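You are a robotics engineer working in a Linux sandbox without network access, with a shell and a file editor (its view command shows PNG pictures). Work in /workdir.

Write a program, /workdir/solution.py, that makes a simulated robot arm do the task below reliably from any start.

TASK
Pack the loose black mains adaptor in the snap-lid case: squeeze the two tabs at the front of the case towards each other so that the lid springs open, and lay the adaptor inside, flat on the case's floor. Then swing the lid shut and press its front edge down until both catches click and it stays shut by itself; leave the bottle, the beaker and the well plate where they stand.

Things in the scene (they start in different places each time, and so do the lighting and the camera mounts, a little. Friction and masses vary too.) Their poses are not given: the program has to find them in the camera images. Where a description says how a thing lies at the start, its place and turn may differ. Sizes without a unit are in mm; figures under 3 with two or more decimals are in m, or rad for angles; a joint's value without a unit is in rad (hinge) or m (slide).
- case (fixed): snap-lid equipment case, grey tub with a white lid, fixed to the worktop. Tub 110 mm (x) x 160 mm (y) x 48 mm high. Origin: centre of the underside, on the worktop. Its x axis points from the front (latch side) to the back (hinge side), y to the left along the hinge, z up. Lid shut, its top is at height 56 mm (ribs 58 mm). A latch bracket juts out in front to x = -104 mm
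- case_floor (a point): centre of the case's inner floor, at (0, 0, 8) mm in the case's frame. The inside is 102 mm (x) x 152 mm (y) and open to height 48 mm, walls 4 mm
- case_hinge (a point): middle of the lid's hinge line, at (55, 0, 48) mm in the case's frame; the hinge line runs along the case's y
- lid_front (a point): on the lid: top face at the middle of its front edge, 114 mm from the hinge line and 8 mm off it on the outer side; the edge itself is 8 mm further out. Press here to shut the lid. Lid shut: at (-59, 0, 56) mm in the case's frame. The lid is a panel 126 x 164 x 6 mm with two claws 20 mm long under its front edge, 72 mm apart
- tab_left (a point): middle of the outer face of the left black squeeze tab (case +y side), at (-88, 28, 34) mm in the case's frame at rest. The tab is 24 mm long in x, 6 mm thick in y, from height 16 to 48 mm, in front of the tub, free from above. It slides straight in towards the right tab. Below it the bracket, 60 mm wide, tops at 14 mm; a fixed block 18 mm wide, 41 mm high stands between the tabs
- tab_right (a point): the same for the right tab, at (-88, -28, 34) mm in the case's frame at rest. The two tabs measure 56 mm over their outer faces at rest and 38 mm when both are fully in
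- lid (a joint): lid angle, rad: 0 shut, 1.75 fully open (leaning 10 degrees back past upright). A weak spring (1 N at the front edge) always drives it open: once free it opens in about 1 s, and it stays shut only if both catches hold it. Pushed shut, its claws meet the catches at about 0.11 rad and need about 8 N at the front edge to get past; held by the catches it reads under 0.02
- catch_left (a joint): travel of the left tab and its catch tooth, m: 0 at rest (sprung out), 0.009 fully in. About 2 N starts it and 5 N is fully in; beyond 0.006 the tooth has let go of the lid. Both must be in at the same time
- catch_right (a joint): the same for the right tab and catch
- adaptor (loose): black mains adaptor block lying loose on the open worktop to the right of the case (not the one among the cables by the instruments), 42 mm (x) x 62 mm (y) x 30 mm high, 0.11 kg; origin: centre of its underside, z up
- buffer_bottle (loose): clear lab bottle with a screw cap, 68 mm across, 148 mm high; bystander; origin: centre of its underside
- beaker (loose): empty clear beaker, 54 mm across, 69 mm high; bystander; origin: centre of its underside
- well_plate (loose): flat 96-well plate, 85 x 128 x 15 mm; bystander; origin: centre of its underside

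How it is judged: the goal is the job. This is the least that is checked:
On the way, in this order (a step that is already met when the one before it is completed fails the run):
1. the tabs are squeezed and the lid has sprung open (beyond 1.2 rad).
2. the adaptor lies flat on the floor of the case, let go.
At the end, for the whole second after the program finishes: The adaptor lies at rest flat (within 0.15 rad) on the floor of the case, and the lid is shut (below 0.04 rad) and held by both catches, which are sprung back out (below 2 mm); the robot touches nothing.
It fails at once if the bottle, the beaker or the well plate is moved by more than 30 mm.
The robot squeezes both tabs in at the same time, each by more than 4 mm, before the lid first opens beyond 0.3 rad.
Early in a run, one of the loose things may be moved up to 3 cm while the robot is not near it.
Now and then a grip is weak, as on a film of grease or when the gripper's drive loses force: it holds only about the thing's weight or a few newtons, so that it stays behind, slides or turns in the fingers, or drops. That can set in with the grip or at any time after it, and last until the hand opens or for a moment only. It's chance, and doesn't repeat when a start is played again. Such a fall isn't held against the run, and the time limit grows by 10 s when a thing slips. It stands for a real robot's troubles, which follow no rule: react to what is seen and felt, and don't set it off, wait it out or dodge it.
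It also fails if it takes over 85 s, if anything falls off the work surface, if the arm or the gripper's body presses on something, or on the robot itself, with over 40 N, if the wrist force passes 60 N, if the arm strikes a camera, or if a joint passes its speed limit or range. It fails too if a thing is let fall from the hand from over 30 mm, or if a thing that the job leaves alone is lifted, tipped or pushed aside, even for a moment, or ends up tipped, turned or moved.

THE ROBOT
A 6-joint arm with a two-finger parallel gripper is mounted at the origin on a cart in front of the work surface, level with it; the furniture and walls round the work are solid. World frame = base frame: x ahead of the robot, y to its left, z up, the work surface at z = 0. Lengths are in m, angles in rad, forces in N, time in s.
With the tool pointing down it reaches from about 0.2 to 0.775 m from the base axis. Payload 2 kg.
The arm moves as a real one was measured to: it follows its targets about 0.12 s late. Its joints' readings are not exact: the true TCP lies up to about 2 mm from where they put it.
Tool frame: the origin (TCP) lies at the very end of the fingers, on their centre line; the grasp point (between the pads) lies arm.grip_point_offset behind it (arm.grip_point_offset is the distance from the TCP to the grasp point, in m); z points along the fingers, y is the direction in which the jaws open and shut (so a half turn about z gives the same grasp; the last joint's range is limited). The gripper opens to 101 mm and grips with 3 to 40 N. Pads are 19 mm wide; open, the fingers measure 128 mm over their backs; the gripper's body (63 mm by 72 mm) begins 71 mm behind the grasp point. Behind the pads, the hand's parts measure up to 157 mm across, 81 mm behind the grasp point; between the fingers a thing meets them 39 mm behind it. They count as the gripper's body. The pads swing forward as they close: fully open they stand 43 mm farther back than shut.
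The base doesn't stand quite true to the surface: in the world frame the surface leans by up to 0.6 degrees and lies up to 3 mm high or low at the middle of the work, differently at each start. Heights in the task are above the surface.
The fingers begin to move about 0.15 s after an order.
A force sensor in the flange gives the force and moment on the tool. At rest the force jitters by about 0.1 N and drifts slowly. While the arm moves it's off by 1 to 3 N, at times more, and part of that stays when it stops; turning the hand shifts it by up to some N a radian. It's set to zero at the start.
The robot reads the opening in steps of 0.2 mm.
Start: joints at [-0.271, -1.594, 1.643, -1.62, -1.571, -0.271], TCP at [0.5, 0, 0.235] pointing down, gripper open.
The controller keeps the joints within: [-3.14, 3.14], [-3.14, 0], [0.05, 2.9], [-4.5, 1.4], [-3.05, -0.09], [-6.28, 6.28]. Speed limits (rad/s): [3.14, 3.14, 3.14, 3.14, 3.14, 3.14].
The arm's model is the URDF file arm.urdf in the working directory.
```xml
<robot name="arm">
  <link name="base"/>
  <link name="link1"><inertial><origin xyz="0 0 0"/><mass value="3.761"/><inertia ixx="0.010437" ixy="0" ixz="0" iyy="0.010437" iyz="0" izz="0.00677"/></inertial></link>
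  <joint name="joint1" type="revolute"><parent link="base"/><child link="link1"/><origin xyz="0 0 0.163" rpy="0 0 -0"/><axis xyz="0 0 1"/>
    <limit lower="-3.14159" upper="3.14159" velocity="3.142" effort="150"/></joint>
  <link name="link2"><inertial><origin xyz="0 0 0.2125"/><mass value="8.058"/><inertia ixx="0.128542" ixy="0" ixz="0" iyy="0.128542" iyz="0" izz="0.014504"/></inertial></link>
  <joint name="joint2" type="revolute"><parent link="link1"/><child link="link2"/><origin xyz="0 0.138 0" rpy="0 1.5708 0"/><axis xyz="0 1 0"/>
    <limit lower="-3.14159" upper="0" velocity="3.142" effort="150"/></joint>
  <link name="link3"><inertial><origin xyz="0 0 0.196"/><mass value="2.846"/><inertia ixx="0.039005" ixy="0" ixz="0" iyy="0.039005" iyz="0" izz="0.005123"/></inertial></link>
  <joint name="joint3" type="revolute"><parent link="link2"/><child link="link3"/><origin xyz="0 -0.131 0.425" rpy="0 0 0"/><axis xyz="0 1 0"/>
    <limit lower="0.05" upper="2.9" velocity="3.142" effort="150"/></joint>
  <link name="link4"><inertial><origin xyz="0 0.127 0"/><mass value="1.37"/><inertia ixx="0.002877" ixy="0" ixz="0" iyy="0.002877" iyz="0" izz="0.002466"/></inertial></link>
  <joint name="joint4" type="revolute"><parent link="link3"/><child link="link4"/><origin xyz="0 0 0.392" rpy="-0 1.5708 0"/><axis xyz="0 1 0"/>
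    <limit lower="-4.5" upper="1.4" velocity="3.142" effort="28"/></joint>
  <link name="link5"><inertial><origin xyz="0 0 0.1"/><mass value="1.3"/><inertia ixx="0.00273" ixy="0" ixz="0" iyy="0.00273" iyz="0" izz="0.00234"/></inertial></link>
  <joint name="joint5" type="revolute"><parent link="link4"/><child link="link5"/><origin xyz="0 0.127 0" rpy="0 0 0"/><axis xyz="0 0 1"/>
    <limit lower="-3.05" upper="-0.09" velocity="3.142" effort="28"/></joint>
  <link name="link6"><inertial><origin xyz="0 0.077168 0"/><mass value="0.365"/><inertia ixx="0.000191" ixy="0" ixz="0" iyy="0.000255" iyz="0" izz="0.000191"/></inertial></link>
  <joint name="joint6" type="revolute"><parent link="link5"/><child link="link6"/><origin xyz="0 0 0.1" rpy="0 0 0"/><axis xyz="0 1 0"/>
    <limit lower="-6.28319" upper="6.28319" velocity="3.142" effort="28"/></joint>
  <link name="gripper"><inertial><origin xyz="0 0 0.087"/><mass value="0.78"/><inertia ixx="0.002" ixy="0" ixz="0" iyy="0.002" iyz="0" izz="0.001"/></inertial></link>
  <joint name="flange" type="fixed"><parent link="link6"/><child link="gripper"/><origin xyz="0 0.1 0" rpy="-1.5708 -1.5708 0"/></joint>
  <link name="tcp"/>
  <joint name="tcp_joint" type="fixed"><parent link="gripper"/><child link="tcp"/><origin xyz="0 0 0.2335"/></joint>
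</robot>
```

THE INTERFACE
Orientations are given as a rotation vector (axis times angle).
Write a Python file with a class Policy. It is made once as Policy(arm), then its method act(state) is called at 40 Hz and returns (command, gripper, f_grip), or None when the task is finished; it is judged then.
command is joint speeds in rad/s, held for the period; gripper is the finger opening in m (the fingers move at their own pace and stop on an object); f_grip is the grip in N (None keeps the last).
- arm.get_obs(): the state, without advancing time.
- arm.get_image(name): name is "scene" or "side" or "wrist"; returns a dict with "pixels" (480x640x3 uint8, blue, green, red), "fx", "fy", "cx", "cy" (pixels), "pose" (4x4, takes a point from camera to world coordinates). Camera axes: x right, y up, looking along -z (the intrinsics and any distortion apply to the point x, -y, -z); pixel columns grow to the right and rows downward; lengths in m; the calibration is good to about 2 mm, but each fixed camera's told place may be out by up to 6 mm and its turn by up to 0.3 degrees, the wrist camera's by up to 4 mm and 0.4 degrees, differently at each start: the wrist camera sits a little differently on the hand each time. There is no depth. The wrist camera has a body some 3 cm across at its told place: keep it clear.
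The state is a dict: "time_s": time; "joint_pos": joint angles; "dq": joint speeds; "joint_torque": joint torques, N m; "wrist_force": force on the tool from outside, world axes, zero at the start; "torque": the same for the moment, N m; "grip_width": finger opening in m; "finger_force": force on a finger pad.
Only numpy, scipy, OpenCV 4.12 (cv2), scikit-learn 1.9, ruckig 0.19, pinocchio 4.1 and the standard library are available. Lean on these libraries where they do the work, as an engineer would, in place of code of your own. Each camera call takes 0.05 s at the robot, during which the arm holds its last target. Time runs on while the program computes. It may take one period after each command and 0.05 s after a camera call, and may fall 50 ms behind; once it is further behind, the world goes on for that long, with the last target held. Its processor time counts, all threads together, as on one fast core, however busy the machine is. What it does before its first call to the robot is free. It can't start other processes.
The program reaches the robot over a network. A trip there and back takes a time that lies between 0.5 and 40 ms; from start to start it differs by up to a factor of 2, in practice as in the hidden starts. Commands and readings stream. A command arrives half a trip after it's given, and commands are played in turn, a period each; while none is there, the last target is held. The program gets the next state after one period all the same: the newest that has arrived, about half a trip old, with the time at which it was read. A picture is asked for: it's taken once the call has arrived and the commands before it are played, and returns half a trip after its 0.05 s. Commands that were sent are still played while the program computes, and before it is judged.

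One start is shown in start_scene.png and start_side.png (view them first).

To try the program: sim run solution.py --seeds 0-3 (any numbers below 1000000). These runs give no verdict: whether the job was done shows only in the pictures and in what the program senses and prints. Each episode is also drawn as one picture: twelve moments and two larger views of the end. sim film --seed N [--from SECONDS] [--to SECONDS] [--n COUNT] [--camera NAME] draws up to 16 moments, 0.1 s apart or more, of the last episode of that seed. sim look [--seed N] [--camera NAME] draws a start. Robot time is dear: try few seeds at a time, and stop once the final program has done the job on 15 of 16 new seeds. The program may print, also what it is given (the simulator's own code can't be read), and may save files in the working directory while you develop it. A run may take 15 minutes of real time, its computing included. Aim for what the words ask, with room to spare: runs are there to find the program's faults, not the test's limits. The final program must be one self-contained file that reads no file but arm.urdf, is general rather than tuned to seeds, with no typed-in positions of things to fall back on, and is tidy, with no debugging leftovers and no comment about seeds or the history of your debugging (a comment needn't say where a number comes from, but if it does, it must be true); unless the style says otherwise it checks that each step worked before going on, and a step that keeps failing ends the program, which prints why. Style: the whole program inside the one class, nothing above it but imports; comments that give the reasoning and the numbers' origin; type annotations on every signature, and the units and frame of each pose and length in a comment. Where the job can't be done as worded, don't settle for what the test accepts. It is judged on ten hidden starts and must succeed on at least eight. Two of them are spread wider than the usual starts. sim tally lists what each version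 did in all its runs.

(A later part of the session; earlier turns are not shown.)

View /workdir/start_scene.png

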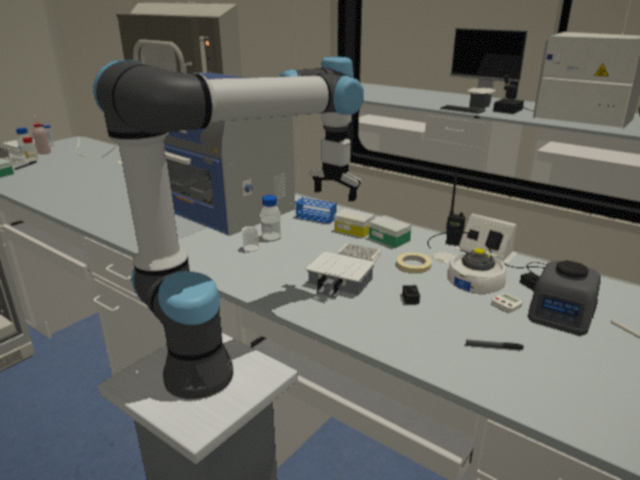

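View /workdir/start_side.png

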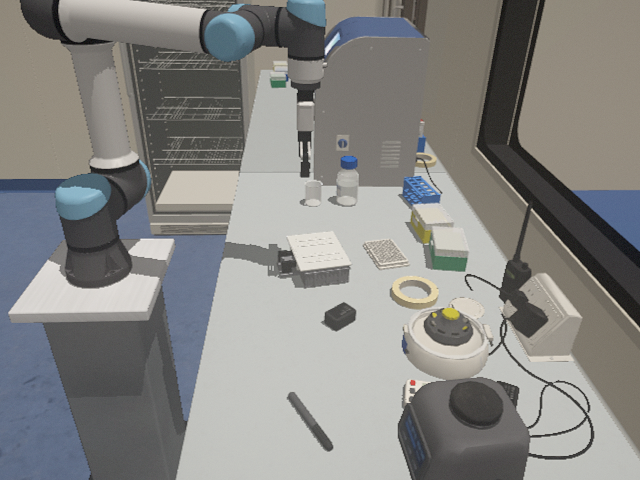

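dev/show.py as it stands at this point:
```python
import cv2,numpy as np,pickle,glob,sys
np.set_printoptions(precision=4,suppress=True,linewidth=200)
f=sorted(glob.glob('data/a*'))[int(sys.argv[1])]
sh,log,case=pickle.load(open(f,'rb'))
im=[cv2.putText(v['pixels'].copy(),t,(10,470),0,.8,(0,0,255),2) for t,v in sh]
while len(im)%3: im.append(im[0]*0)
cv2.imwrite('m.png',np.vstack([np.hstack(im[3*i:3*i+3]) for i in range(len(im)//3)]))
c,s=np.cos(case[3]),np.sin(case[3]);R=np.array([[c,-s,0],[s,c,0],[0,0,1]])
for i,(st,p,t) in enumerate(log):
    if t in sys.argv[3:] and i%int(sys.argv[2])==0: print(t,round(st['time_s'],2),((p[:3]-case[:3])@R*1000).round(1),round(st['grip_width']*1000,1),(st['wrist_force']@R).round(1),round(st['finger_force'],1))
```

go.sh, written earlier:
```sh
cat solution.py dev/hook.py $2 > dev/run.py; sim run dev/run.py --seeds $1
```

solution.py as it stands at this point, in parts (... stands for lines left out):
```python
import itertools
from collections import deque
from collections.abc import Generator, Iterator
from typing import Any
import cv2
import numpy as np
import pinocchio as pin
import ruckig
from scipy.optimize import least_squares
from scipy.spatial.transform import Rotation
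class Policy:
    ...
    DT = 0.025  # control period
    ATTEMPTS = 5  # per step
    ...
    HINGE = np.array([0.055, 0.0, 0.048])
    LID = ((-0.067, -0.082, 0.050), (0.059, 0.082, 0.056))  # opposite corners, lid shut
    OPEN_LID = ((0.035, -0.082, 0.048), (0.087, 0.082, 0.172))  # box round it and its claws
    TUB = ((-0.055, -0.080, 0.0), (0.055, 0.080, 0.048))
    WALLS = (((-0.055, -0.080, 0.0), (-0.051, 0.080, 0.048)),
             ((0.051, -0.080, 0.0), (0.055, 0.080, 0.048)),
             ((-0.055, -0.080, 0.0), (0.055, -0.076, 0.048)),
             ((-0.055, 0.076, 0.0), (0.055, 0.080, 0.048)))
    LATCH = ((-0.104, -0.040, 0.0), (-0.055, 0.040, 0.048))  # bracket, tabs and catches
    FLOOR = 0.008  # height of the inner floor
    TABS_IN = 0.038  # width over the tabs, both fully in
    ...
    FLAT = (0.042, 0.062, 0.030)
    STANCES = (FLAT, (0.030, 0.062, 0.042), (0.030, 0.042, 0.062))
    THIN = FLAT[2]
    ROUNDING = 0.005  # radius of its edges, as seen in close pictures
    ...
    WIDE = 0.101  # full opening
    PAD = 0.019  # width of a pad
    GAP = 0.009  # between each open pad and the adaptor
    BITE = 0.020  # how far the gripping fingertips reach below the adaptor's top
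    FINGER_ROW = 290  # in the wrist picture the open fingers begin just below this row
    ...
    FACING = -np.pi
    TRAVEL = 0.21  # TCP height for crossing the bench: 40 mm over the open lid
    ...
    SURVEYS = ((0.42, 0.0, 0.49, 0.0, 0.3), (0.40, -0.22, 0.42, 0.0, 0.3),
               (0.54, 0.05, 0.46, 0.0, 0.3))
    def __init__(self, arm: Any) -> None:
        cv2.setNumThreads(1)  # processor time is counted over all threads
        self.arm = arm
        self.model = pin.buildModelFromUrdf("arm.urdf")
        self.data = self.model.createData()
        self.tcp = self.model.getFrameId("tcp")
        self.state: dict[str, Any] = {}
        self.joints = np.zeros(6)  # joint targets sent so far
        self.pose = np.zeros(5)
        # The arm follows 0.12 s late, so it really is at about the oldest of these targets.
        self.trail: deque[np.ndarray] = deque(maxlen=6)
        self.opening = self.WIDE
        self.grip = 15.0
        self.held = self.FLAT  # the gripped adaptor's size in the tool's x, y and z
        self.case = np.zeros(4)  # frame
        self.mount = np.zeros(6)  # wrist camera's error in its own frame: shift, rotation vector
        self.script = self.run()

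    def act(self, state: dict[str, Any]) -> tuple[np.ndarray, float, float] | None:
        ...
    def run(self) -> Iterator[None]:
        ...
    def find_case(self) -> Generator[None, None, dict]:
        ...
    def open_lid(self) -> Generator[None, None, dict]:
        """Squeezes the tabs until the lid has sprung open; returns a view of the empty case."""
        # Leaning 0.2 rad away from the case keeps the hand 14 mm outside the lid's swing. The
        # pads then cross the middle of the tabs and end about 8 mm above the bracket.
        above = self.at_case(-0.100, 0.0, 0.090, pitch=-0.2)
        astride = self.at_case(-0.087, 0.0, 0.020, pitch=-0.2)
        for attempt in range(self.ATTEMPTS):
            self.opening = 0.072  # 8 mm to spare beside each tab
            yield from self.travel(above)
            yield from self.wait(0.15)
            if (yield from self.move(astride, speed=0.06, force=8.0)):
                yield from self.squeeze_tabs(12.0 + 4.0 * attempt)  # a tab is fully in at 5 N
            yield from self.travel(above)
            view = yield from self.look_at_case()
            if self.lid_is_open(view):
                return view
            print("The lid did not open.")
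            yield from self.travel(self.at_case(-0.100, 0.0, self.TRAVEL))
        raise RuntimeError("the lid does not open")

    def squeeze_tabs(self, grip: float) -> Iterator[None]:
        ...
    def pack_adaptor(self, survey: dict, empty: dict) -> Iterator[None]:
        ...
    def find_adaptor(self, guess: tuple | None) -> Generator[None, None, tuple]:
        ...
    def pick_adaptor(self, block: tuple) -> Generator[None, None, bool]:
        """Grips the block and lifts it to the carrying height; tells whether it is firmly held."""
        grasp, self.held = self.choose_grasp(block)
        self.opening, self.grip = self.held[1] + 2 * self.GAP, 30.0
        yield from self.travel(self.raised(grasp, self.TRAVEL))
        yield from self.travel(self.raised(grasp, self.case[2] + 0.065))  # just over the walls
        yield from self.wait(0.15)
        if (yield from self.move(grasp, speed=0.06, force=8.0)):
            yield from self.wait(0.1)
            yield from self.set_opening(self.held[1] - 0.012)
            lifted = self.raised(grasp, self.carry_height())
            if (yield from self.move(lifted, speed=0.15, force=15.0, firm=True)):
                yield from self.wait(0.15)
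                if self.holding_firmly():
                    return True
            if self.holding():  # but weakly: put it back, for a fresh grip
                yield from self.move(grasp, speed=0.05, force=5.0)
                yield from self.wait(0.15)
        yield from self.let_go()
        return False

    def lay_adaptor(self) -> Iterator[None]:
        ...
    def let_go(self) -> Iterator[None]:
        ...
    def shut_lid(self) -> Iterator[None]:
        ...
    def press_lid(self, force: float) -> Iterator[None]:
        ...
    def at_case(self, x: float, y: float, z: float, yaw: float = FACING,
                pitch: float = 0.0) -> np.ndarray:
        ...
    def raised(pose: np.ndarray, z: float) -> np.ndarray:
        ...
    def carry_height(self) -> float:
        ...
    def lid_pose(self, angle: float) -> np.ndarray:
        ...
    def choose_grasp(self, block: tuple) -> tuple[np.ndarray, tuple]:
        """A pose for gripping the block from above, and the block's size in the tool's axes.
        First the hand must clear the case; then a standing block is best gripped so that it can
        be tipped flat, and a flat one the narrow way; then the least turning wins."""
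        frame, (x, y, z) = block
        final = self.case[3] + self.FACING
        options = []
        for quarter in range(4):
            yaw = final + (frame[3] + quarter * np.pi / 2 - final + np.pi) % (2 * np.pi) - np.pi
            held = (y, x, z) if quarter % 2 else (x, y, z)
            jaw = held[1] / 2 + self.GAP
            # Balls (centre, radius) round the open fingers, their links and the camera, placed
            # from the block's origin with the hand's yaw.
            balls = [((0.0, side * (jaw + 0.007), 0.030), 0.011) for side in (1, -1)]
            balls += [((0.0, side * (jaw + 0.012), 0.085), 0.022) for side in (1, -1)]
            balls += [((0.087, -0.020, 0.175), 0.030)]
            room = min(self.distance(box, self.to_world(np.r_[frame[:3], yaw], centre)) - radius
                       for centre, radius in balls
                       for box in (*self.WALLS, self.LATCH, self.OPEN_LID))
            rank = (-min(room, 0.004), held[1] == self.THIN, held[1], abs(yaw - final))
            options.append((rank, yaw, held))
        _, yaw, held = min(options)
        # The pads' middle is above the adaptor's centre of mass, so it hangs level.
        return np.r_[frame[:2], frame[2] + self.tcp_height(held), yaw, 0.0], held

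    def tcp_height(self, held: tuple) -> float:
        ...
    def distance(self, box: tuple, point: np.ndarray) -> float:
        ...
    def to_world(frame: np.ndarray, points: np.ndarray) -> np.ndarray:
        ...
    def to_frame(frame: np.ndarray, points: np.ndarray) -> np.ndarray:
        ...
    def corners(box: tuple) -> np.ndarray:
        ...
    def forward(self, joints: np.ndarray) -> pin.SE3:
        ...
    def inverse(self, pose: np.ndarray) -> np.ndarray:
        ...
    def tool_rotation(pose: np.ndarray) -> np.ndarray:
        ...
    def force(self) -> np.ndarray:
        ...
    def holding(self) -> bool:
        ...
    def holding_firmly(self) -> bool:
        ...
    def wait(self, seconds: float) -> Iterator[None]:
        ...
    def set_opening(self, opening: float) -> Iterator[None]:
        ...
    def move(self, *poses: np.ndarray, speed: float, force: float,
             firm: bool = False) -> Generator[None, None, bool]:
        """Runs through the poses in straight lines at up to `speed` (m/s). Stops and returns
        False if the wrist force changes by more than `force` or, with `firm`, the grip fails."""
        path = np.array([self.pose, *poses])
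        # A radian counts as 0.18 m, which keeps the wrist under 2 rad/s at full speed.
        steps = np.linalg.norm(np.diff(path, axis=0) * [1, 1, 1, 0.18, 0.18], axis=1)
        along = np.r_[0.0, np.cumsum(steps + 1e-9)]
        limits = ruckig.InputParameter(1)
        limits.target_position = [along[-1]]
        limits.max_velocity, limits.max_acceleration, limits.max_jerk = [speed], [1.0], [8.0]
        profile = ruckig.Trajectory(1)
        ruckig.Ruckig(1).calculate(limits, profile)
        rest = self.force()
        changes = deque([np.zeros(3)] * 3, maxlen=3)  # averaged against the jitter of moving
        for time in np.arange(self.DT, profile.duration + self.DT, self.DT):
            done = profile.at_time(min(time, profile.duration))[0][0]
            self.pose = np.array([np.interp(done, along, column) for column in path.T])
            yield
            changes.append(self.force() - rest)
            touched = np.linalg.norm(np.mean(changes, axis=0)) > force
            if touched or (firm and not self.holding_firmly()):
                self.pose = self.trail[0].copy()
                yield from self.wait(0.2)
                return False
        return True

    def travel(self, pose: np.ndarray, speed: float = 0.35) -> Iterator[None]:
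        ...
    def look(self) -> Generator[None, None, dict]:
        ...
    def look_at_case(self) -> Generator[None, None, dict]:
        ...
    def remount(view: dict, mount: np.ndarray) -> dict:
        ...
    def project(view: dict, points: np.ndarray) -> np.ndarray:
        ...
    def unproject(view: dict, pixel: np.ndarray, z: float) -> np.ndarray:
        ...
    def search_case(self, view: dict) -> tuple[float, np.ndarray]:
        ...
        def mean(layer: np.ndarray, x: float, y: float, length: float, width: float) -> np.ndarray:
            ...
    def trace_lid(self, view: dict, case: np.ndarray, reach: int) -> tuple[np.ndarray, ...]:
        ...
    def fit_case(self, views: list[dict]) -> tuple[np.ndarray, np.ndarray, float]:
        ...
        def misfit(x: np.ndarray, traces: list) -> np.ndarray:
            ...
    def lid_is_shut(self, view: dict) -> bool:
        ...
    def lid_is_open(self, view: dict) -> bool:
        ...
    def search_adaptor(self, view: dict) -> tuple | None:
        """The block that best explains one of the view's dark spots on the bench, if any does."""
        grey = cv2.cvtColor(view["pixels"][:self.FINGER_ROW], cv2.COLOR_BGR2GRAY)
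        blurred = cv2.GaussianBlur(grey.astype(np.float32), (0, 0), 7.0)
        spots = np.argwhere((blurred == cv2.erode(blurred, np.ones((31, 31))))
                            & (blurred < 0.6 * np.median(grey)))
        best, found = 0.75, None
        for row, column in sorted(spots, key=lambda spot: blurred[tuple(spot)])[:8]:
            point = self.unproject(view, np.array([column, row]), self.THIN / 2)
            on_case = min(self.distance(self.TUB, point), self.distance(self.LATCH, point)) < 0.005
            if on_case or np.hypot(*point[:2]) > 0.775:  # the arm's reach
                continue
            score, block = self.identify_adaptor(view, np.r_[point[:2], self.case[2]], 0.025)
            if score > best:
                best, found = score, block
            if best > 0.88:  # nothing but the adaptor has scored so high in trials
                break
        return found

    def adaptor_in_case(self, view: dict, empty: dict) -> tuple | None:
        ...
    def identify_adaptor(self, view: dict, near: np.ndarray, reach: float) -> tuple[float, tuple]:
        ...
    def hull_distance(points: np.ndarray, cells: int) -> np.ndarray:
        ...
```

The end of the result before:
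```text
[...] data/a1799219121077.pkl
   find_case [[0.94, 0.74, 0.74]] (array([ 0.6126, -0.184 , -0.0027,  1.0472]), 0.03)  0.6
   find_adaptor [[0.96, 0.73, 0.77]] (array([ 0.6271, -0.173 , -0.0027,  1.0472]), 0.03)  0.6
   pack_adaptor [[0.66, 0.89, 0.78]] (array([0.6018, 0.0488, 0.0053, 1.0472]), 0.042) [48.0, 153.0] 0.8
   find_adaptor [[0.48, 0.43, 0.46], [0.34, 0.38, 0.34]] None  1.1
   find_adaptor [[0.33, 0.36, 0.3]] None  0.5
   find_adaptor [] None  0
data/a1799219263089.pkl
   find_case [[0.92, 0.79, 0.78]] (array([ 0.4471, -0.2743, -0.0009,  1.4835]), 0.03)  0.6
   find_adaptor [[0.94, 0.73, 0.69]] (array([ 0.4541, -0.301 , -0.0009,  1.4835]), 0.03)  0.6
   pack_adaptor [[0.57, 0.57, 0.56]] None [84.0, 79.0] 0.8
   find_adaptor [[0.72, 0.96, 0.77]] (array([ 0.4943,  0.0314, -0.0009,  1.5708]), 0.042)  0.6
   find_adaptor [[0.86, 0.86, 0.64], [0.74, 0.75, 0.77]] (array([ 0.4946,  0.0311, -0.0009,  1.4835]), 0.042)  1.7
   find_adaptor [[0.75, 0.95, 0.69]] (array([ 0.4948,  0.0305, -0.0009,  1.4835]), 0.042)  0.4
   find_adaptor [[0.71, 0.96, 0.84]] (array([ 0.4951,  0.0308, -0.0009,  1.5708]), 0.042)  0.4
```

```bash
cd /workdir; sed -i 's/# nothing but the adaptor has scored so high in trials/# beyond doubt: shadows and other things stay under 0.8/' solution.py; echo -0.085 > dev/dropy; sh dev/go.sh 9 dev/drop.py; echo -0.11 > dev/dropy; sh dev/go.sh 10 dev/drop.py
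```

```text
seed 9: ran (59.39 s, 1.08 s of it while the program computed)
  peaks (forces smoothed over 0.04 s; joint_speed as a share of its limit): {'wrist_N': 21.24, 'joint_speed': 0.77}
  printed:
    search (0.9584711194038391, array([0.5925, 0.0564, 0.    , 0.16  ]))
    fit (array([ 0.5904,  0.0579, -0.0027,  0.1641]), array([-0.0014, -0.0011,  0.0018,  0.0005,  0.0006,  0.0001]), np.float64(0.9305555555555556))
     match 13.7 0.946 [ 0.6124 -0.1827 -0.0027  1.0472] (0.042, 0.062, 0.03)
     match 15.5 0.957 [ 0.6273 -0.1731 -0.0027  1.0472] (0.042, 0.062, 0.03)
    DROP 20.65
     match 24.2 0.876 [0.5993 0.036  0.0053 1.6581] (0.03, 0.062, 0.042)
    The adaptor is not flat.
     contact lay_adaptor 32.58 [ 0.      0.     28.0188]
     match 36.2 0.905 [0.5894 0.0593 0.0053 0.1745] (0.03, 0.062, 0.042)
    The adaptor is not flat.
     contact lay_adaptor 43.93 [10.     -0.     26.5363]
     match 47.2 0.919 [0.5714 0.0547 0.0053 0.1745] (0.042, 0.062, 0.03)
     pressed [-53.717   -0.      51.5704] [-15.0472   1.2327  19.2161]
    Done: the adaptor is in the case and the lid stays shut.
    data/a1799220047059.pkl
seed 9 drawn, picture: /workdir/pics/film_15_9.png
1 run
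seed 10: ran (37.82 s, 0.64 s of it while the program computed)
  peaks (forces smoothed over 0.04 s; joint_speed as a share of its limit): {'wrist_N': 19.34, 'joint_speed': 0.59}
  printed:
    search (1.0, array([ 0.5087,  0.1451,  0.    , -0.2   ]))
    fit (array([ 0.5092,  0.1401, -0.0009, -0.2117]), array([ 0.0028,  0.0029,  0.0026, -0.0028, -0.0021, -0.0005]), np.float64(0.8466666666666667))
     match 13.8 0.927 [ 0.4483 -0.2797 -0.0009  1.4835] (0.042, 0.062, 0.03)
     match 16.0 0.936 [ 0.4545 -0.3013 -0.0009  1.4835] (0.042, 0.062, 0.03)
    DROP 22.4083
     match 26.0 0.975 [0.5003 0.1421 0.0071 2.0071] (0.042, 0.062, 0.03)
     pressed [-53.6364   0.      53.6386] [-2.7747 -2.5656 17.962 ]
    Done: the adaptor is in the case and the lid stays shut.
    data/a1799220135209.pkl
seed 10 drawn, picture: /workdir/pics/film_16_10.png
1 run
```

```bash
cd /workdir; python3 dev/show.py -2 4 lay_adaptor | awk '$2>41.5 && $2<45.5'; python3 - <<'E'
import cv2,numpy as np,pickle,glob
out=[]
for f in sorted(glob.glob('data/a*'))[-2:]:
    sh,log,case=pickle.load(open(f,'rb')); out+=[v['pixels'][:330,120:520] for t,v in sh if t=='pack_adaptor']
cv2.imwrite('m.png',np.hstack(out))
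E
```

View /workdir/m.png

View /workdir/pics/film_15_9.png

```text
lay_adaptor 41.53 [ 9.9  0.  81.5] 61.4 [-6.4  2.3 -3.6] 34.4
lay_adaptor 41.63 [10.  -0.  81.5] 61.4 [-6.3  2.2 -4.3] 34.4
lay_adaptor 41.73 [10.  -0.  81.5] 61.4 [-6.8  2.1 -3.5] 34.4
lay_adaptor 41.83 [10.  -0.  81.5] 61.4 [-5.7  2.4 -3.7] 34.4
lay_adaptor 41.93 [10.  -0.  80.2] 61.4 [-6.1  1.8 -3.5] 34.4
lay_adaptor 42.03 [10.  -0.  74.7] 61.4 [-6.   2.2 -3.3] 34.4
lay_adaptor 42.13 [10.  -0.  68.7] 61.4 [-6.7  2.7 -3.1] 34.4
lay_adaptor 42.23 [10.  -0.  62.7] 61.4 [-6.3  2.8 -2.8] 34.4
lay_adaptor 42.33 [10.  -0.  56.7] 61.4 [-6.4  1.9 -3.9] 34.4
lay_adaptor 42.43 [10.  -0.  50.7] 61.4 [-5.7  2.4 -3.6] 34.4
lay_adaptor 42.53 [10.  -0.  44.7] 61.4 [-6.1  2.  -4. ] 34.4
lay_adaptor 42.63 [10.  -0.  39.5] 61.4 [-5.9  2.9 -2.4] 34.4
lay_adaptor 42.73 [10.  -0.  38.6] 61.4 [-5.9  1.7 -3.7] 34.4
lay_adaptor 42.83 [10.  -0.  37.8] 61.4 [-5.9  2.2 -3.7] 34.4
lay_adaptor 42.93 [10.  -0.  36.3] 61.4 [-5.5  2.  -3.2] 34.4
lay_adaptor 43.03 [10.  -0.  34.8] 61.4 [-5.5  2.  -3. ] 34.4
lay_adaptor 43.13 [10.  -0.  33.3] 61.4 [-5.8  2.  -3.9] 34.4
lay_adaptor 43.23 [10.  -0.  31.8] 61.4 [-5.9  2.2 -3.7] 34.4
lay_adaptor 43.33 [10.  -0.  30.3] 61.4 [-5.8  2.5 -3.5] 34.4
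lay_adaptor 43.43 [10.  -0.  28.8] 61.4 [-6.3  2.1 -3.5] 34.4
lay_adaptor 43.53 [10.  -0.  27.3] 61.4 [-6.1  2.1 -4. ] 34.4
lay_adaptor 43.63 [10.  -0.  25.8] 61.4 [-6.1  1.8 -3.3] 34.4
lay_adaptor 43.73 [10.  -0.  26.5] 61.4 [-7.8  2.8  4.8] 35.0
lay_adaptor 43.83 [10.  -0.  26.5] 61.4 [-5.1  2.4  1.2] 34.8
lay_adaptor 43.93 [10.  -0.  26.5] 61.4 [-5.2  1.9 -0.7] 34.7
lay_adaptor 44.03 [10.  -0.  26.5] 61.4 [-5.4  1.8 -1.1] 34.7
lay_adaptor 44.13 [10.  -0.  26.5] 61.4 [-5.4  1.8 -0.7] 34.7
lay_adaptor 44.23 [10.  -0.  26.5] 61.4 [-5.7  1.8 -0.8] 34.7
lay_adaptor 44.33 [10.  -0.  26.5] 66.4 [-6.1  1.9 -2.5] 0.0
lay_adaptor 44.43 [10.  -0.  26.5] 78.8 [-6.2  2.1 -2.4] 0.0
lay_adaptor 44.53 [10.  -0.  26.5] 80.0 [-5.9  1.9 -2.5] 0.0
lay_adaptor 44.63 [10.  -0.  27.1] 80.0 [-5.8  1.8 -2.7] 0.0
lay_adaptor 44.73 [10.  -0.  33.5] 80.0 [-5.7  1.6 -3.9] 0.0
lay_adaptor 44.83 [10.  -0.  49.8] 80.0 [-5.9  1.3 -4.2] 0.0
lay_adaptor 44.93 [10. -0. 76.] 80.0 [-4.8  0.9 -3.7] 0.0
lay_adaptor 45.03 [ 10.   -0.  109.7] 80.0 [-5.4  1.3 -4.5] 0.0
lay_adaptor 45.13 [ 10.   -0.  144.6] 80.0 [-5.5  0.6 -3.8] 0.0
lay_adaptor 45.23 [ 10.   -0.  175.8] 80.0 [-6.2  1.4 -1.9] 0.0
lay_adaptor 45.33 [ 10.   -0.  197.7] 80.0 [-5.7  1.8 -2.4] 0.0
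lay_adaptor 45.43 [ 10.   -0.  209.6] 80.0 [-5.5  2.8 -1.3] 0.0
```

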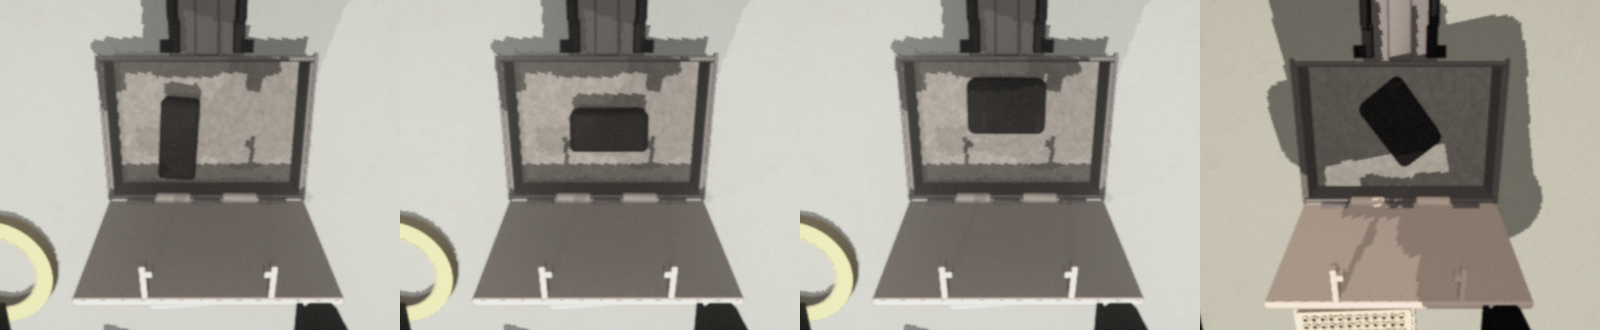

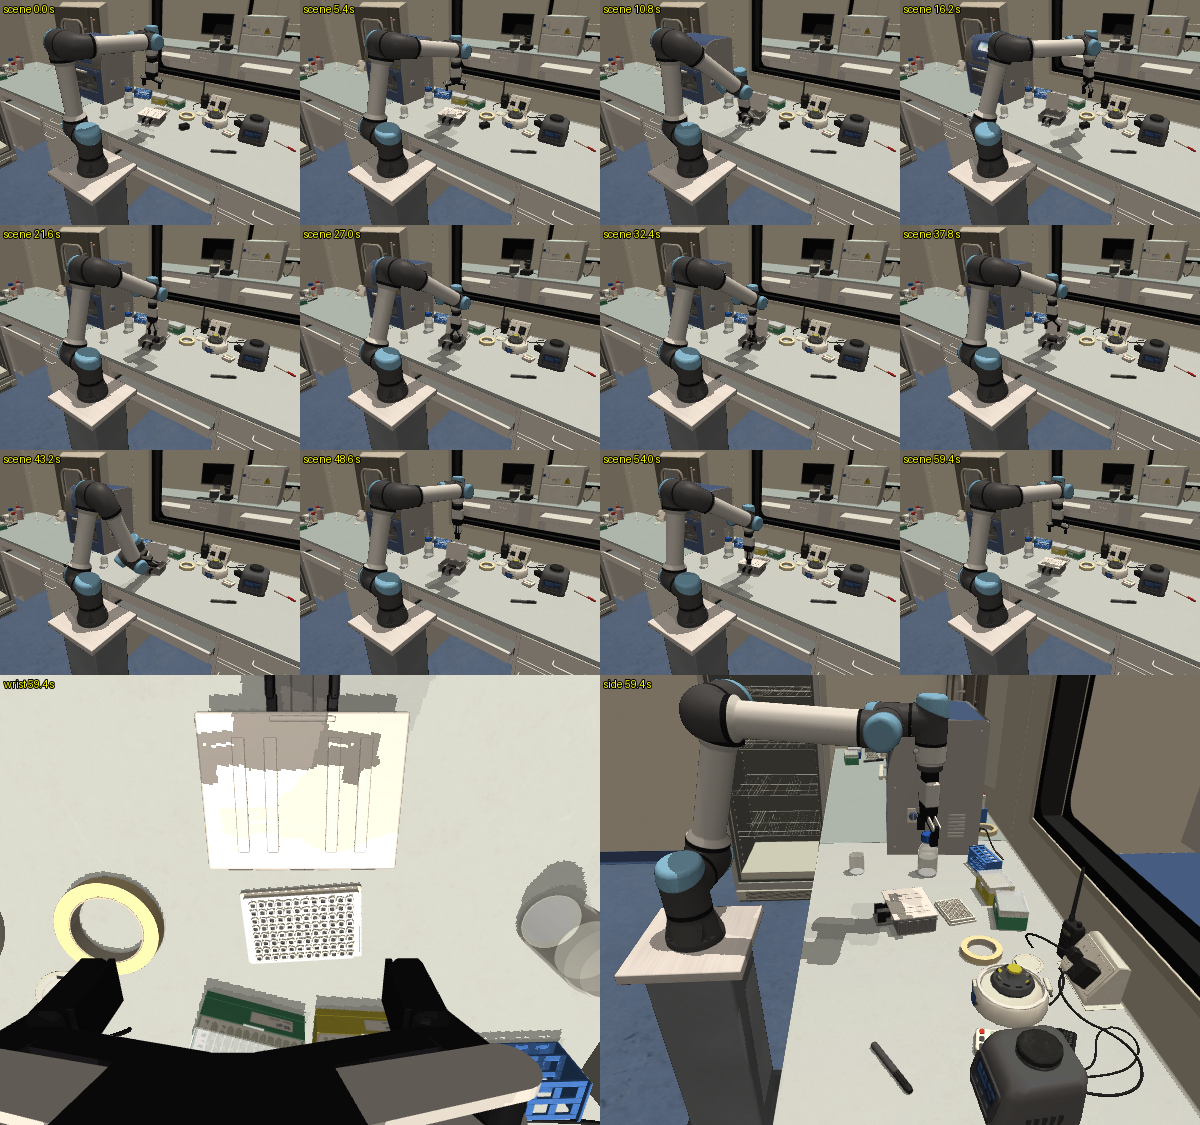

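```bash
cd /workdir; python3 - <<'E'
s=open('solution.py').read()
def rep(a,b):
    global s
    assert s.count(a)==1,a
    s=s.replace(a,b)
rep('''        self.case = np.zeros(4)  # frame
''','''        self.blocked: tuple | None = None  # the same for a grip that the fingers could not reach
        self.case = np.zeros(4)  # frame
''')
rep('''                yield from self.wait(0.15)
        yield from self.let_go()
        return False''','''                yield from self.wait(0.15)
        else:
            self.blocked = self.held
        yield from self.let_go()
        return False''')
rep('''        First the hand must clear the case; then a standing block is best gripped so that it can
        be tipped flat, and a flat one the narrow way; then the least turning wins."""''','''        First the hand must clear the case and whatever blocked it before; then a standing block
        is best gripped so that it can be tipped, and a flat one the narrow way; then the least
        turning wins."""''')
rep('''            rank = (-min(room, 0.004), held[1] == self.THIN, held[1], abs(yaw - final))''','''            rank = (-min(room, 0.004), held == self.blocked, held[1] == self.THIN, held[1],
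                    abs(yaw - final))''')
open('solution.py','w').write(s)
E
cat > dev/kin.py <<'E'
import itertools
exec(open('solution.py').read())
np.set_printoptions(precision=2,suppress=True,linewidth=200)
class P(Policy):
    def look(s):
        yield
        return {}
    def remount(s,v,m): return v
    def search_case(s,v): return 1,s.C
    def fit_case(s,v): return s.C,np.zeros(6),1
    def lid_is_open(s,v): return True
    def lid_is_shut(s,v): return True
    def search_adaptor(s,v): return s.A
    def identify_adaptor(s,*a): return 1,s.A
    def adaptor_in_case(s,*a): return (s.C,s.FLAT)
    def holding(s): return True
rng=np.random.default_rng(0); lo=np.full(6,9.);hi=-lo;vm=0
for c in itertools.product((.44,.70),(-.1,.30),(-.5,.5)):
  for a in((.33,-.15),(.68,-.35),(.34,-.45)):
    p=P(None);p.C=np.array([c[0],c[1],0,c[2]]);p.A=(np.array([*a,0,rng.uniform(0,3.14)]),p.FLAT)
    st=dict(joint_pos=[-0.271,-1.594,1.643,-1.62,-1.571,-0.271],wrist_force=np.zeros(3),grip_width=.038,finger_force=30);n=0;v=0;q3=9
    while (r:=p.act(st)) is not None: n+=1;lo=np.minimum(lo,p.joints);hi=np.maximum(hi,p.joints);v=max(v,abs(r[0]).max());q3=min(q3,p.joints[2])
    print(c,a,n/40,round(v,2),round(q3,2))
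print(lo,hi)
E
python3 dev/kin.py | grep -v Done
```

```text
(0.44, -0.1, -0.5) (0.33, -0.15) 32.35 1.93 1.31
(0.44, -0.1, -0.5) (0.68, -0.35) 34.25 1.88 0.78
(0.44, -0.1, -0.5) (0.34, -0.45) 34.55 1.88 1.31
(0.44, -0.1, 0.5) (0.33, -0.15) 32.125 1.99 1.31
(0.44, -0.1, 0.5) (0.68, -0.35) 34.1 1.99 0.78
(0.44, -0.1, 0.5) (0.34, -0.45) 33.65 1.99 1.31
(0.44, 0.3, -0.5) (0.33, -0.15) 35.525 1.83 1.31
(0.44, 0.3, -0.5) (0.68, -0.35) 37.7 1.83 0.78
(0.44, 0.3, -0.5) (0.34, -0.45) 37.75 1.83 1.31
(0.44, 0.3, 0.5) (0.33, -0.15) 34.6 1.89 1.31
(0.44, 0.3, 0.5) (0.68, -0.35) 35.95 1.89 0.78
(0.44, 0.3, 0.5) (0.34, -0.45) 36.55 1.89 1.31
(0.7, -0.1, -0.5) (0.33, -0.15) 34.35 1.88 0.77
(0.7, -0.1, -0.5) (0.68, -0.35) 34.05 1.88 0.77
(0.7, -0.1, -0.5) (0.34, -0.45) 34.85 1.88 0.77
(0.7, -0.1, 0.5) (0.33, -0.15) 34.4 1.95 0.81
(0.7, -0.1, 0.5) (0.68, -0.35) 33.05 1.95 0.78
(0.7, -0.1, 0.5) (0.34, -0.45) 34.7 1.95 0.81
(0.7, 0.3, -0.5) (0.33, -0.15) 35.425 1.86 0.54
(0.7, 0.3, -0.5) (0.68, -0.35) 37.1 1.86 0.54
(0.7, 0.3, -0.5) (0.34, -0.45) 38.25 1.86 0.54
(0.7, 0.3, 0.5) (0.33, -0.15) 35.8 2.14 0.27
(0.7, 0.3, 0.5) (0.68, -0.35) 35.825 2.14 0.27
(0.7, 0.3, 0.5) (0.34, -0.45) 37.125 2.14 0.27
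[-1.67 -2.3   0.27 -2.49 -1.75 -1.09] [ 0.63 -0.6   2.55 -1.27 -1.37  4.36]
```

```bash
cd /workdir; cat solution.py | sed -n 1,340p; awk 'length>100{print FILENAME": "FNR}' solution.py; wc -l solution.py
```

```text
import itertools
from collections import deque
from collections.abc import Generator, Iterator
from typing import Any

import cv2
import numpy as np
import pinocchio as pin
import ruckig
from scipy.optimize import least_squares
from scipy.spatial.transform import Rotation


class Policy:
    """Opens the snap-lid case, lays the adaptor in it and shuts it again.

    The job is one generator, `run`, which `act` advances once per control period. Its steps
    move the target `self.pose`, and `act` turns that into joint speeds.

    Lengths are in m, angles in rad, forces in N and times in s throughout.
      pose:  (x, y, z, yaw, pitch) of the TCP in the world frame. At yaw 0 the wrist camera is
             on the +x side of the hand; pitch 0 points the fingers down, and a positive pitch
             swings them towards the camera's side.
      frame: (x, y, z, yaw) of a level object in the world frame.
      block: the adaptor as seen: (frame of its underside's centre, its size along that frame).
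      view:  a picture with its calibration, as `arm.get_image` returns it.
    """

    DT = 0.025  # control period
    ATTEMPTS = 5  # per step

    # The case, in its own frame, from the task's description.
    HINGE = np.array([0.055, 0.0, 0.048])
    LID = ((-0.067, -0.082, 0.050), (0.059, 0.082, 0.056))  # opposite corners, lid shut
    OPEN_LID = ((0.035, -0.082, 0.048), (0.087, 0.082, 0.172))  # box round it and its claws
    TUB = ((-0.055, -0.080, 0.0), (0.055, 0.080, 0.048))
    WALLS = (((-0.055, -0.080, 0.0), (-0.051, 0.080, 0.048)),
             ((0.051, -0.080, 0.0), (0.055, 0.080, 0.048)),
             ((-0.055, -0.080, 0.0), (0.055, -0.076, 0.048)),
             ((-0.055, 0.076, 0.0), (0.055, 0.080, 0.048)))
    LATCH = ((-0.104, -0.040, 0.0), (-0.055, 0.040, 0.048))  # bracket, tabs and catches
    FLOOR = 0.008  # height of the inner floor
    TABS_IN = 0.038  # width over the tabs, both fully in

    # The adaptor's size (x, y, z) lying flat, and on its side or end, as it may be after a fall.
    FLAT = (0.042, 0.062, 0.030)
    STANCES = (FLAT, (0.030, 0.062, 0.042), (0.030, 0.042, 0.062))
    THIN = FLAT[2]
    ROUNDING = 0.005  # radius of its edges, as seen in close pictures

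    # The hand.
    WIDE = 0.101  # full opening
    PAD = 0.019  # width of a pad
    GAP = 0.009  # between each open pad and the adaptor
    BITE = 0.020  # how far the gripping fingertips reach below the adaptor's top
    FINGER_ROW = 290  # in the wrist picture the open fingers begin just below this row
    # Hand's yaw in the case's frame for all work on the case: the camera is on the latch side,
    # clear of the lid. Turning the negative way leaves the last joint the most range.
    FACING = -np.pi
    TRAVEL = 0.21  # TCP height for crossing the bench: 40 mm over the open lid
    # Viewpoints (poses) for searching the bench: all of it from its front edge on, then more to
    # the right, then farther back.
    SURVEYS = ((0.42, 0.0, 0.49, 0.0, 0.3), (0.40, -0.22, 0.42, 0.0, 0.3),
               (0.54, 0.05, 0.46, 0.0, 0.3))

    def __init__(self, arm: Any) -> None:
        cv2.setNumThreads(1)  # processor time is counted over all threads
        self.arm = arm
        self.model = pin.buildModelFromUrdf("arm.urdf")
        self.data = self.model.createData()
        self.tcp = self.model.getFrameId("tcp")
        self.state: dict[str, Any] = {}
        self.joints = np.zeros(6)  # joint targets sent so far
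        self.pose = np.zeros(5)
        # The arm follows 0.12 s late, so it really is at about the oldest of these targets.
        self.trail: deque[np.ndarray] = deque(maxlen=6)
        self.opening = self.WIDE
        self.grip = 15.0
        self.held = self.FLAT  # the gripped adaptor's size in the tool's x, y and z
        self.blocked: tuple | None = None  # the same for a grip that the fingers could not reach
        self.case = np.zeros(4)  # frame
        self.mount = np.zeros(6)  # wrist camera's error in its own frame: shift, rotation vector
        self.script = self.run()

    def act(self, state: dict[str, Any]) -> tuple[np.ndarray, float, float] | None:
        if not self.state:
            self.joints = np.array(state["joint_pos"])
            tcp = self.forward(self.joints)
            yaw = np.arctan2(tcp.rotation[1, 0], tcp.rotation[0, 0])
            self.pose = np.r_[tcp.translation, yaw, 0.0]
        self.state = state
        try:
            next(self.script)
            speeds = (self.inverse(self.pose) - self.joints) / self.DT
        except StopIteration:
            return None
        except RuntimeError as reason:
            print(f"Giving up: {reason}")
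            return None
        speeds /= max(1.0, np.abs(speeds).max() / 2.6)  # the joints' limit is 3.14 rad/s
        self.joints = self.joints + speeds * self.DT
        self.trail.append(self.pose.copy())
        return speeds, self.opening, self.grip

    # ---------------------------------------------------------------- the job

    def run(self) -> Iterator[None]:
        survey = yield from self.find_case()
        empty = yield from self.open_lid()
        yield from self.pack_adaptor(survey, empty)
        yield from self.shut_lid()
        print("Done: the adaptor is in the case and the lid stays shut.")

    def find_case(self) -> Generator[None, None, dict]:
        """Sets the case's frame and the camera's error; returns the survey view it came from."""
        for viewpoint in self.SURVEYS:
            yield from self.travel(np.array(viewpoint))
            survey = yield from self.look()
            score, self.case = self.search_case(survey)
            if score < 0.5:
                continue
            # Two close views half a turn apart: the camera's error shifts the case opposite
            # ways in them, so the fit can tell the two apart. In both the camera is over the
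            # lid, which hides the tub and leaves a clean outline.
            yield from self.travel(self.at_case(-0.040, 0.02, 0.16, yaw=0.0))
            first = yield from self.look()
            yield from self.travel(self.at_case(0.030, -0.02, 0.17))
            second = yield from self.look()
            case, mount, support = self.fit_case([first, second])
            if support > 0.5:
                self.case, self.mount = case, mount
                return self.remount(survey, mount)
        raise RuntimeError("the case was not found")

    def open_lid(self) -> Generator[None, None, dict]:
        """Squeezes the tabs until the lid has sprung open; returns a view of the empty case."""
        # Leaning 0.2 rad away from the case keeps the hand 14 mm outside the lid's swing. The
        # pads then cross the middle of the tabs and end about 8 mm above the bracket.
        above = self.at_case(-0.100, 0.0, 0.090, pitch=-0.2)
        astride = self.at_case(-0.087, 0.0, 0.020, pitch=-0.2)
        for attempt in range(self.ATTEMPTS):
            self.opening = 0.072  # 8 mm to spare beside each tab
            yield from self.travel(above)
            yield from self.wait(0.15)
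            if (yield from self.move(astride, speed=0.06, force=8.0)):
                yield from self.squeeze_tabs(12.0 + 4.0 * attempt)  # a tab is fully in at 5 N
            yield from self.travel(above)
            view = yield from self.look_at_case()
            if self.lid_is_open(view):
                return view
            print("The lid did not open.")
            yield from self.travel(self.at_case(-0.100, 0.0, self.TRAVEL))
        raise RuntimeError("the lid does not open")

    def squeeze_tabs(self, grip: float) -> Iterator[None]:
        """Squeezes both tabs in for long enough that the lid gets away, then lets go."""
        yield from self.wait(0.3)
        rest = self.force()
        across = self.tool_rotation(self.pose)[:, 1]
        self.opening, self.grip = self.TABS_IN, grip
        held = 0.0
        for _ in range(round(2.5 / self.DT)):
            # Within 2 mm of fully in, each tab has travelled 7 mm or more; 6 mm frees the lid.
            if self.state["grip_width"] < self.TABS_IN + 0.002:
                held += self.DT
                if held > 0.6:
                    break
            else:
                # Off centre, one tab meets its stop first and pushes the hand aside: give way.
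                push = (self.force() - rest) @ across
                self.pose[:3] += across * np.clip(0.0005 * push, -0.004, 0.004) * self.DT
            yield
        yield from self.set_opening(0.072)

    def pack_adaptor(self, survey: dict, empty: dict) -> Iterator[None]:
        """Fetches the adaptor from wherever it is until it is seen flat on the case's floor."""
        guess, inside = self.search_adaptor(survey), None
        for _ in range(self.ATTEMPTS):
            block = inside or (yield from self.find_adaptor(guess))
            if (yield from self.pick_adaptor(block)):
                yield from self.lay_adaptor()
                guess = None
            else:
                print("The grip on the adaptor failed.")
                if not inside:
                    guess = block
                    continue
            inside = self.adaptor_in_case((yield from self.look_at_case()), empty)
            if inside and inside[1] == self.FLAT:
                return
            print("The adaptor is not flat." if inside else "The adaptor is not in the case.")
        raise RuntimeError("the adaptor could not be laid flat in the case")

    def find_adaptor(self, guess: tuple | None) -> Generator[None, None, tuple]:
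        """The block on the bench, from a fresh close view: it may have moved since the guess
        (a block) was made. Without a guess, or if it isn't near it, the bench is searched."""
        self.opening = self.WIDE
        for viewpoint in (None, *self.SURVEYS):
            if viewpoint is not None:
                yield from self.travel(np.array(viewpoint))
                guess = self.search_adaptor((yield from self.look()))
            if guess is None:
                continue
            yield from self.travel(self.raised(self.choose_grasp(guess)[0], self.TRAVEL))
            score, block = self.identify_adaptor((yield from self.look()), guess[0][:3], 0.05)
            if score > 0.78:
                return block
        raise RuntimeError("the adaptor is not to be seen on the bench")

    def pick_adaptor(self, block: tuple) -> Generator[None, None, bool]:
        """Grips the block and lifts it to the carrying height; tells whether it is firmly held."""
        grasp, self.held = self.choose_grasp(block)
        self.opening, self.grip = self.held[1] + 2 * self.GAP, 30.0
        yield from self.travel(self.raised(grasp, self.TRAVEL))
        yield from self.travel(self.raised(grasp, self.case[2] + 0.065))  # just over the walls
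        yield from self.wait(0.15)
        if (yield from self.move(grasp, speed=0.06, force=8.0)):
            yield from self.wait(0.1)
            yield from self.set_opening(self.held[1] - 0.012)
            lifted = self.raised(grasp, self.carry_height())
            if (yield from self.move(lifted, speed=0.15, force=15.0, firm=True)):
                yield from self.wait(0.15)
                if self.holding_firmly():
                    return True
            if self.holding():  # but weakly: put it back, for a fresh grip
                yield from self.move(grasp, speed=0.05, force=5.0)
                yield from self.wait(0.15)
        else:
            self.blocked = self.held
        yield from self.let_go()
        return False

    def lay_adaptor(self) -> Iterator[None]:
        """Carries the adaptor over the wall, lowers it until it touches, and lets go."""
        over = self.raised(self.at_case(0.0, 0.0, 0.0), self.carry_height())
        x, y, _ = self.to_frame(self.case, self.pose[:3])
        if x > 0.0 and y < self.TUB[0][1]:
            # From beside the lid, come forward first, with the hand's half width (79 mm) to spare.
            corner = self.at_case(0.0, min(y, -0.18), 0.0)
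            yield from self.travel(self.raised(corner, over[2]), speed=0.25)
        yield from self.travel(over, speed=0.25)
        if self.held[0] == self.THIN:
            # It stands on a side or end. Tilted past its balance (0.62 rad on a side), it
            # settles on its broad face when let go.
            over = self.raised(self.at_case(0.010, 0.0, 0.0, pitch=-0.75), over[2])
        elif self.held[1] == self.THIN:
            # It stands too, but this grip can't tip it: turn it to where the other grip fits.
            over[3] += np.pi / 2
        yield from self.travel(over, speed=0.25)
        yield from self.wait(0.2)
        if self.holding():
            # Its lowest edge should touch at `down`, or sooner if it has slid in the fingers.
            down = (self.case[2] + self.FLOOR + self.tcp_height(self.held) * np.cos(over[4])
                    - self.held[0] / 2 * np.sin(over[4]))
            if (yield from self.move(self.raised(over, down + 0.012), speed=0.06, force=6.0)):
                yield from self.move(self.raised(over, down - 0.006), speed=0.015, force=4.0)
            if self.holding() and self.pose[2] > down + 0.028:  # too high to let go
                raise RuntimeError("the adaptor is caught above the case's floor")
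            yield from self.wait(0.2)
        yield from self.let_go()

    def let_go(self) -> Iterator[None]:
        """Opens the fingers just clear of the adaptor and rises."""
        yield from self.set_opening(self.held[1] + 2 * self.GAP)
        yield from self.travel(self.raised(self.pose, self.TRAVEL))

    def shut_lid(self) -> Iterator[None]:
        for attempt in range(self.ATTEMPTS):
            # The shut fingers go down 12 mm behind the open lid's edge, then follow it round.
            arc = [self.lid_pose(angle) for angle in np.linspace(1.95, 0.2, 36)]
            yield from self.set_opening(0.0)
            yield from self.travel(self.raised(arc[0], self.TRAVEL))
            yield from self.wait(0.15)
            if (yield from self.move(arc[0], speed=0.1, force=8.0)):
                if (yield from self.move(*arc[1:], speed=0.11, force=10.0)):
                    yield from self.press_lid(15.0 + 4.0 * attempt)
            yield from self.travel(self.raised(self.pose, self.TRAVEL))
            view = yield from self.look_at_case()  # an unlatched lid has sprung up by now
            if self.lid_is_shut(view):
                return
            print("The lid did not stay shut.")
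        raise RuntimeError("the lid does not stay shut")

    def press_lid(self, force: float) -> Iterator[None]:
        """Presses the lid past the catches until it bears on the tub with the given force."""
        yield from self.wait(0.3)
        rest = self.force()
        # The claws alone took 12 N in trials, so the force only counts as the tub's once the
        # fingertips are down at the height of the shut lid's ribs.
        shut = self.case[2] + 0.058
        for angle in np.arange(0.2, -0.1, -0.1 * self.DT):  # 12 mm/s at the edge
            self.pose = self.lid_pose(angle)
            yield
            push = (self.force() - rest)[2]
            if push > 30.0 or (push > force and self.pose[2] < shut):
                break
        yield from self.wait(0.4)  # the catches spring out

    # ---------------------------------------------------------------- poses

    def at_case(self, x: float, y: float, z: float, yaw: float = FACING,
                pitch: float = 0.0) -> np.ndarray:
        """The pose whose place and yaw are given in the case's frame."""
        return np.r_[self.to_world(self.case, np.array([x, y, z])), self.case[3] + yaw, pitch]

    @staticmethod
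    def raised(pose: np.ndarray, z: float) -> np.ndarray:
        """The same pose at world height z."""
        return np.r_[pose[:2], z, pose[3:]]

    def carry_height(self) -> float:
        """World height of the TCP at which the adaptor's underside clears the wall by 22 mm."""
        return self.case[2] + self.TUB[1][2] + 0.022 + self.tcp_height(self.held)

    def lid_pose(self, angle: float) -> np.ndarray:
        """The pose in which the shut fingers' front corner holds the lid at the given angle."""
        # The corner starts 18 mm inside the lid's edge (122 mm from the hinge), for a safe
        # catch, and ends with the tips over the pressing point. The lid's top is 8 mm off the
        # hinge line. Leaning out at the start adds 40 mm to the arm's reach.
        radius = np.interp(angle, (0.2, 1.3), (0.118, 0.104))
        x = self.HINGE[0] - radius * np.cos(angle) + 0.008 * np.sin(angle) + self.PAD / 2
        z = self.HINGE[2] + radius * np.sin(angle) + 0.008 * np.cos(angle)
        return self.at_case(x, 0.0, z, pitch=np.interp(angle, (0.6, 1.6), (0.0, -0.12)))

    def choose_grasp(self, block: tuple) -> tuple[np.ndarray, tuple]:
        """A pose for gripping the block from above, and the block's size in the tool's axes.
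        First the hand must clear the case and whatever blocked it before; then a standing block
        is best gripped so that it can be tipped, and a flat one the narrow way; then the least
        turning wins."""
        frame, (x, y, z) = block
        final = self.case[3] + self.FACING
        options = []
        for quarter in range(4):
            yaw = final + (frame[3] + quarter * np.pi / 2 - final + np.pi) % (2 * np.pi) - np.pi
            held = (y, x, z) if quarter % 2 else (x, y, z)
            jaw = held[1] / 2 + self.GAP
            # Balls (centre, radius) round the open fingers, their links and the camera, placed
            # from the block's origin with the hand's yaw.
            balls = [((0.0, side * (jaw + 0.007), 0.030), 0.011) for side in (1, -1)]
            balls += [((0.0, side * (jaw + 0.012), 0.085), 0.022) for side in (1, -1)]
673 solution.py
```

```bash
cd /workdir; sed -i 's/which keeps the wrist under 2 rad\/s at full speed/which keeps the wrist to about 2 rad\/s at full speed/' solution.py; sim run solution.py --seeds 1000-1007
```

```text
seed 1000: ran (48.16 s, 0.72 s of it while the program computed)
  peaks (forces smoothed over 0.04 s; joint_speed as a share of its limit): {'wrist_N': 21.04, 'joint_speed': 0.59}
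  printed:
    The grip on the adaptor failed.
    Done: the adaptor is in the case and the lid stays shut.
seed 1001: ran (40.5 s, 0.65 s of it while the program computed)
  peaks (forces smoothed over 0.04 s; joint_speed as a share of its limit): {'wrist_N': 21.74, 'joint_speed': 0.6}
  printed:
    Done: the adaptor is in the case and the lid stays shut.
seed 1002: ran (40.32 s, 0.62 s of it while the program computed)
  peaks (forces smoothed over 0.04 s; joint_speed as a share of its limit): {'wrist_N': 20.18, 'joint_speed': 0.6}
  printed:
    Done: the adaptor is in the case and the lid stays shut.
seed 1003: ran (39.69 s, 0.62 s of it while the program computed)
  peaks (forces smoothed over 0.04 s; joint_speed as a share of its limit): {'wrist_N': 20.44, 'joint_speed': 0.6}
  printed:
    Done: the adaptor is in the case and the lid stays shut.
seed 1004: ran (36.89 s, 0.64 s of it while the program computed)
  peaks (forces smoothed over 0.04 s; joint_speed as a share of its limit): {'wrist_N': 21.4, 'joint_speed': 0.6}
  printed:
    Giving up: the hand met something in its way
seed 1005: ran (39.95 s, 0.59 s of it while the program computed)
  peaks (forces smoothed over 0.04 s; joint_speed as a share of its limit): {'wrist_N': 20.99, 'joint_speed': 0.59}
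  printed:
    Done: the adaptor is in the case and the lid stays shut.
seed 1006: ran (39.23 s, 0.68 s of it while the program computed)
  peaks (forces smoothed over 0.04 s; joint_speed as a share of its limit): {'wrist_N': 20.2, 'joint_speed': 0.59}
  printed:
    Done: the adaptor is in the case and the lid stays shut.
seed 1007: ran (41.39 s, 0.58 s of it while the program computed)
  peaks (forces smoothed over 0.04 s; joint_speed as a share of its limit): {'wrist_N': 20.63, 'joint_speed': 0.59}
  printed:
    Done: the adaptor is in the case and the lid stays shut.
seed 1000 drawn, picture: /workdir/pics/film_24_1000.png
seed 1001 drawn, picture: /workdir/pics/film_24_1001.png
seed 1002 drawn, picture: /workdir/pics/film_24_1002.png
seed 1003 drawn, picture: /workdir/pics/film_24_1003.png
seed 1004 drawn, picture: /workdir/pics/film_24_1004.png
seed 1005 drawn, picture: /workdir/pics/film_24_1005.png
seed 1006 drawn, picture: /workdir/pics/film_24_1006.png
seed 1007 drawn, picture: /workdir/pics/film_24_1007.png
8 run
```

```bash
cd /workdir; sim film --seed 1004 --from 34.5 --to 37.5 --n 6 --camera side; ls -t pics | head -1; cp pics/$(ls -t pics | head -1) m.png
```

View /workdir/m.png

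```text
picture: /workdir/pics/part_0_1004.png
part_0_1004.png
```

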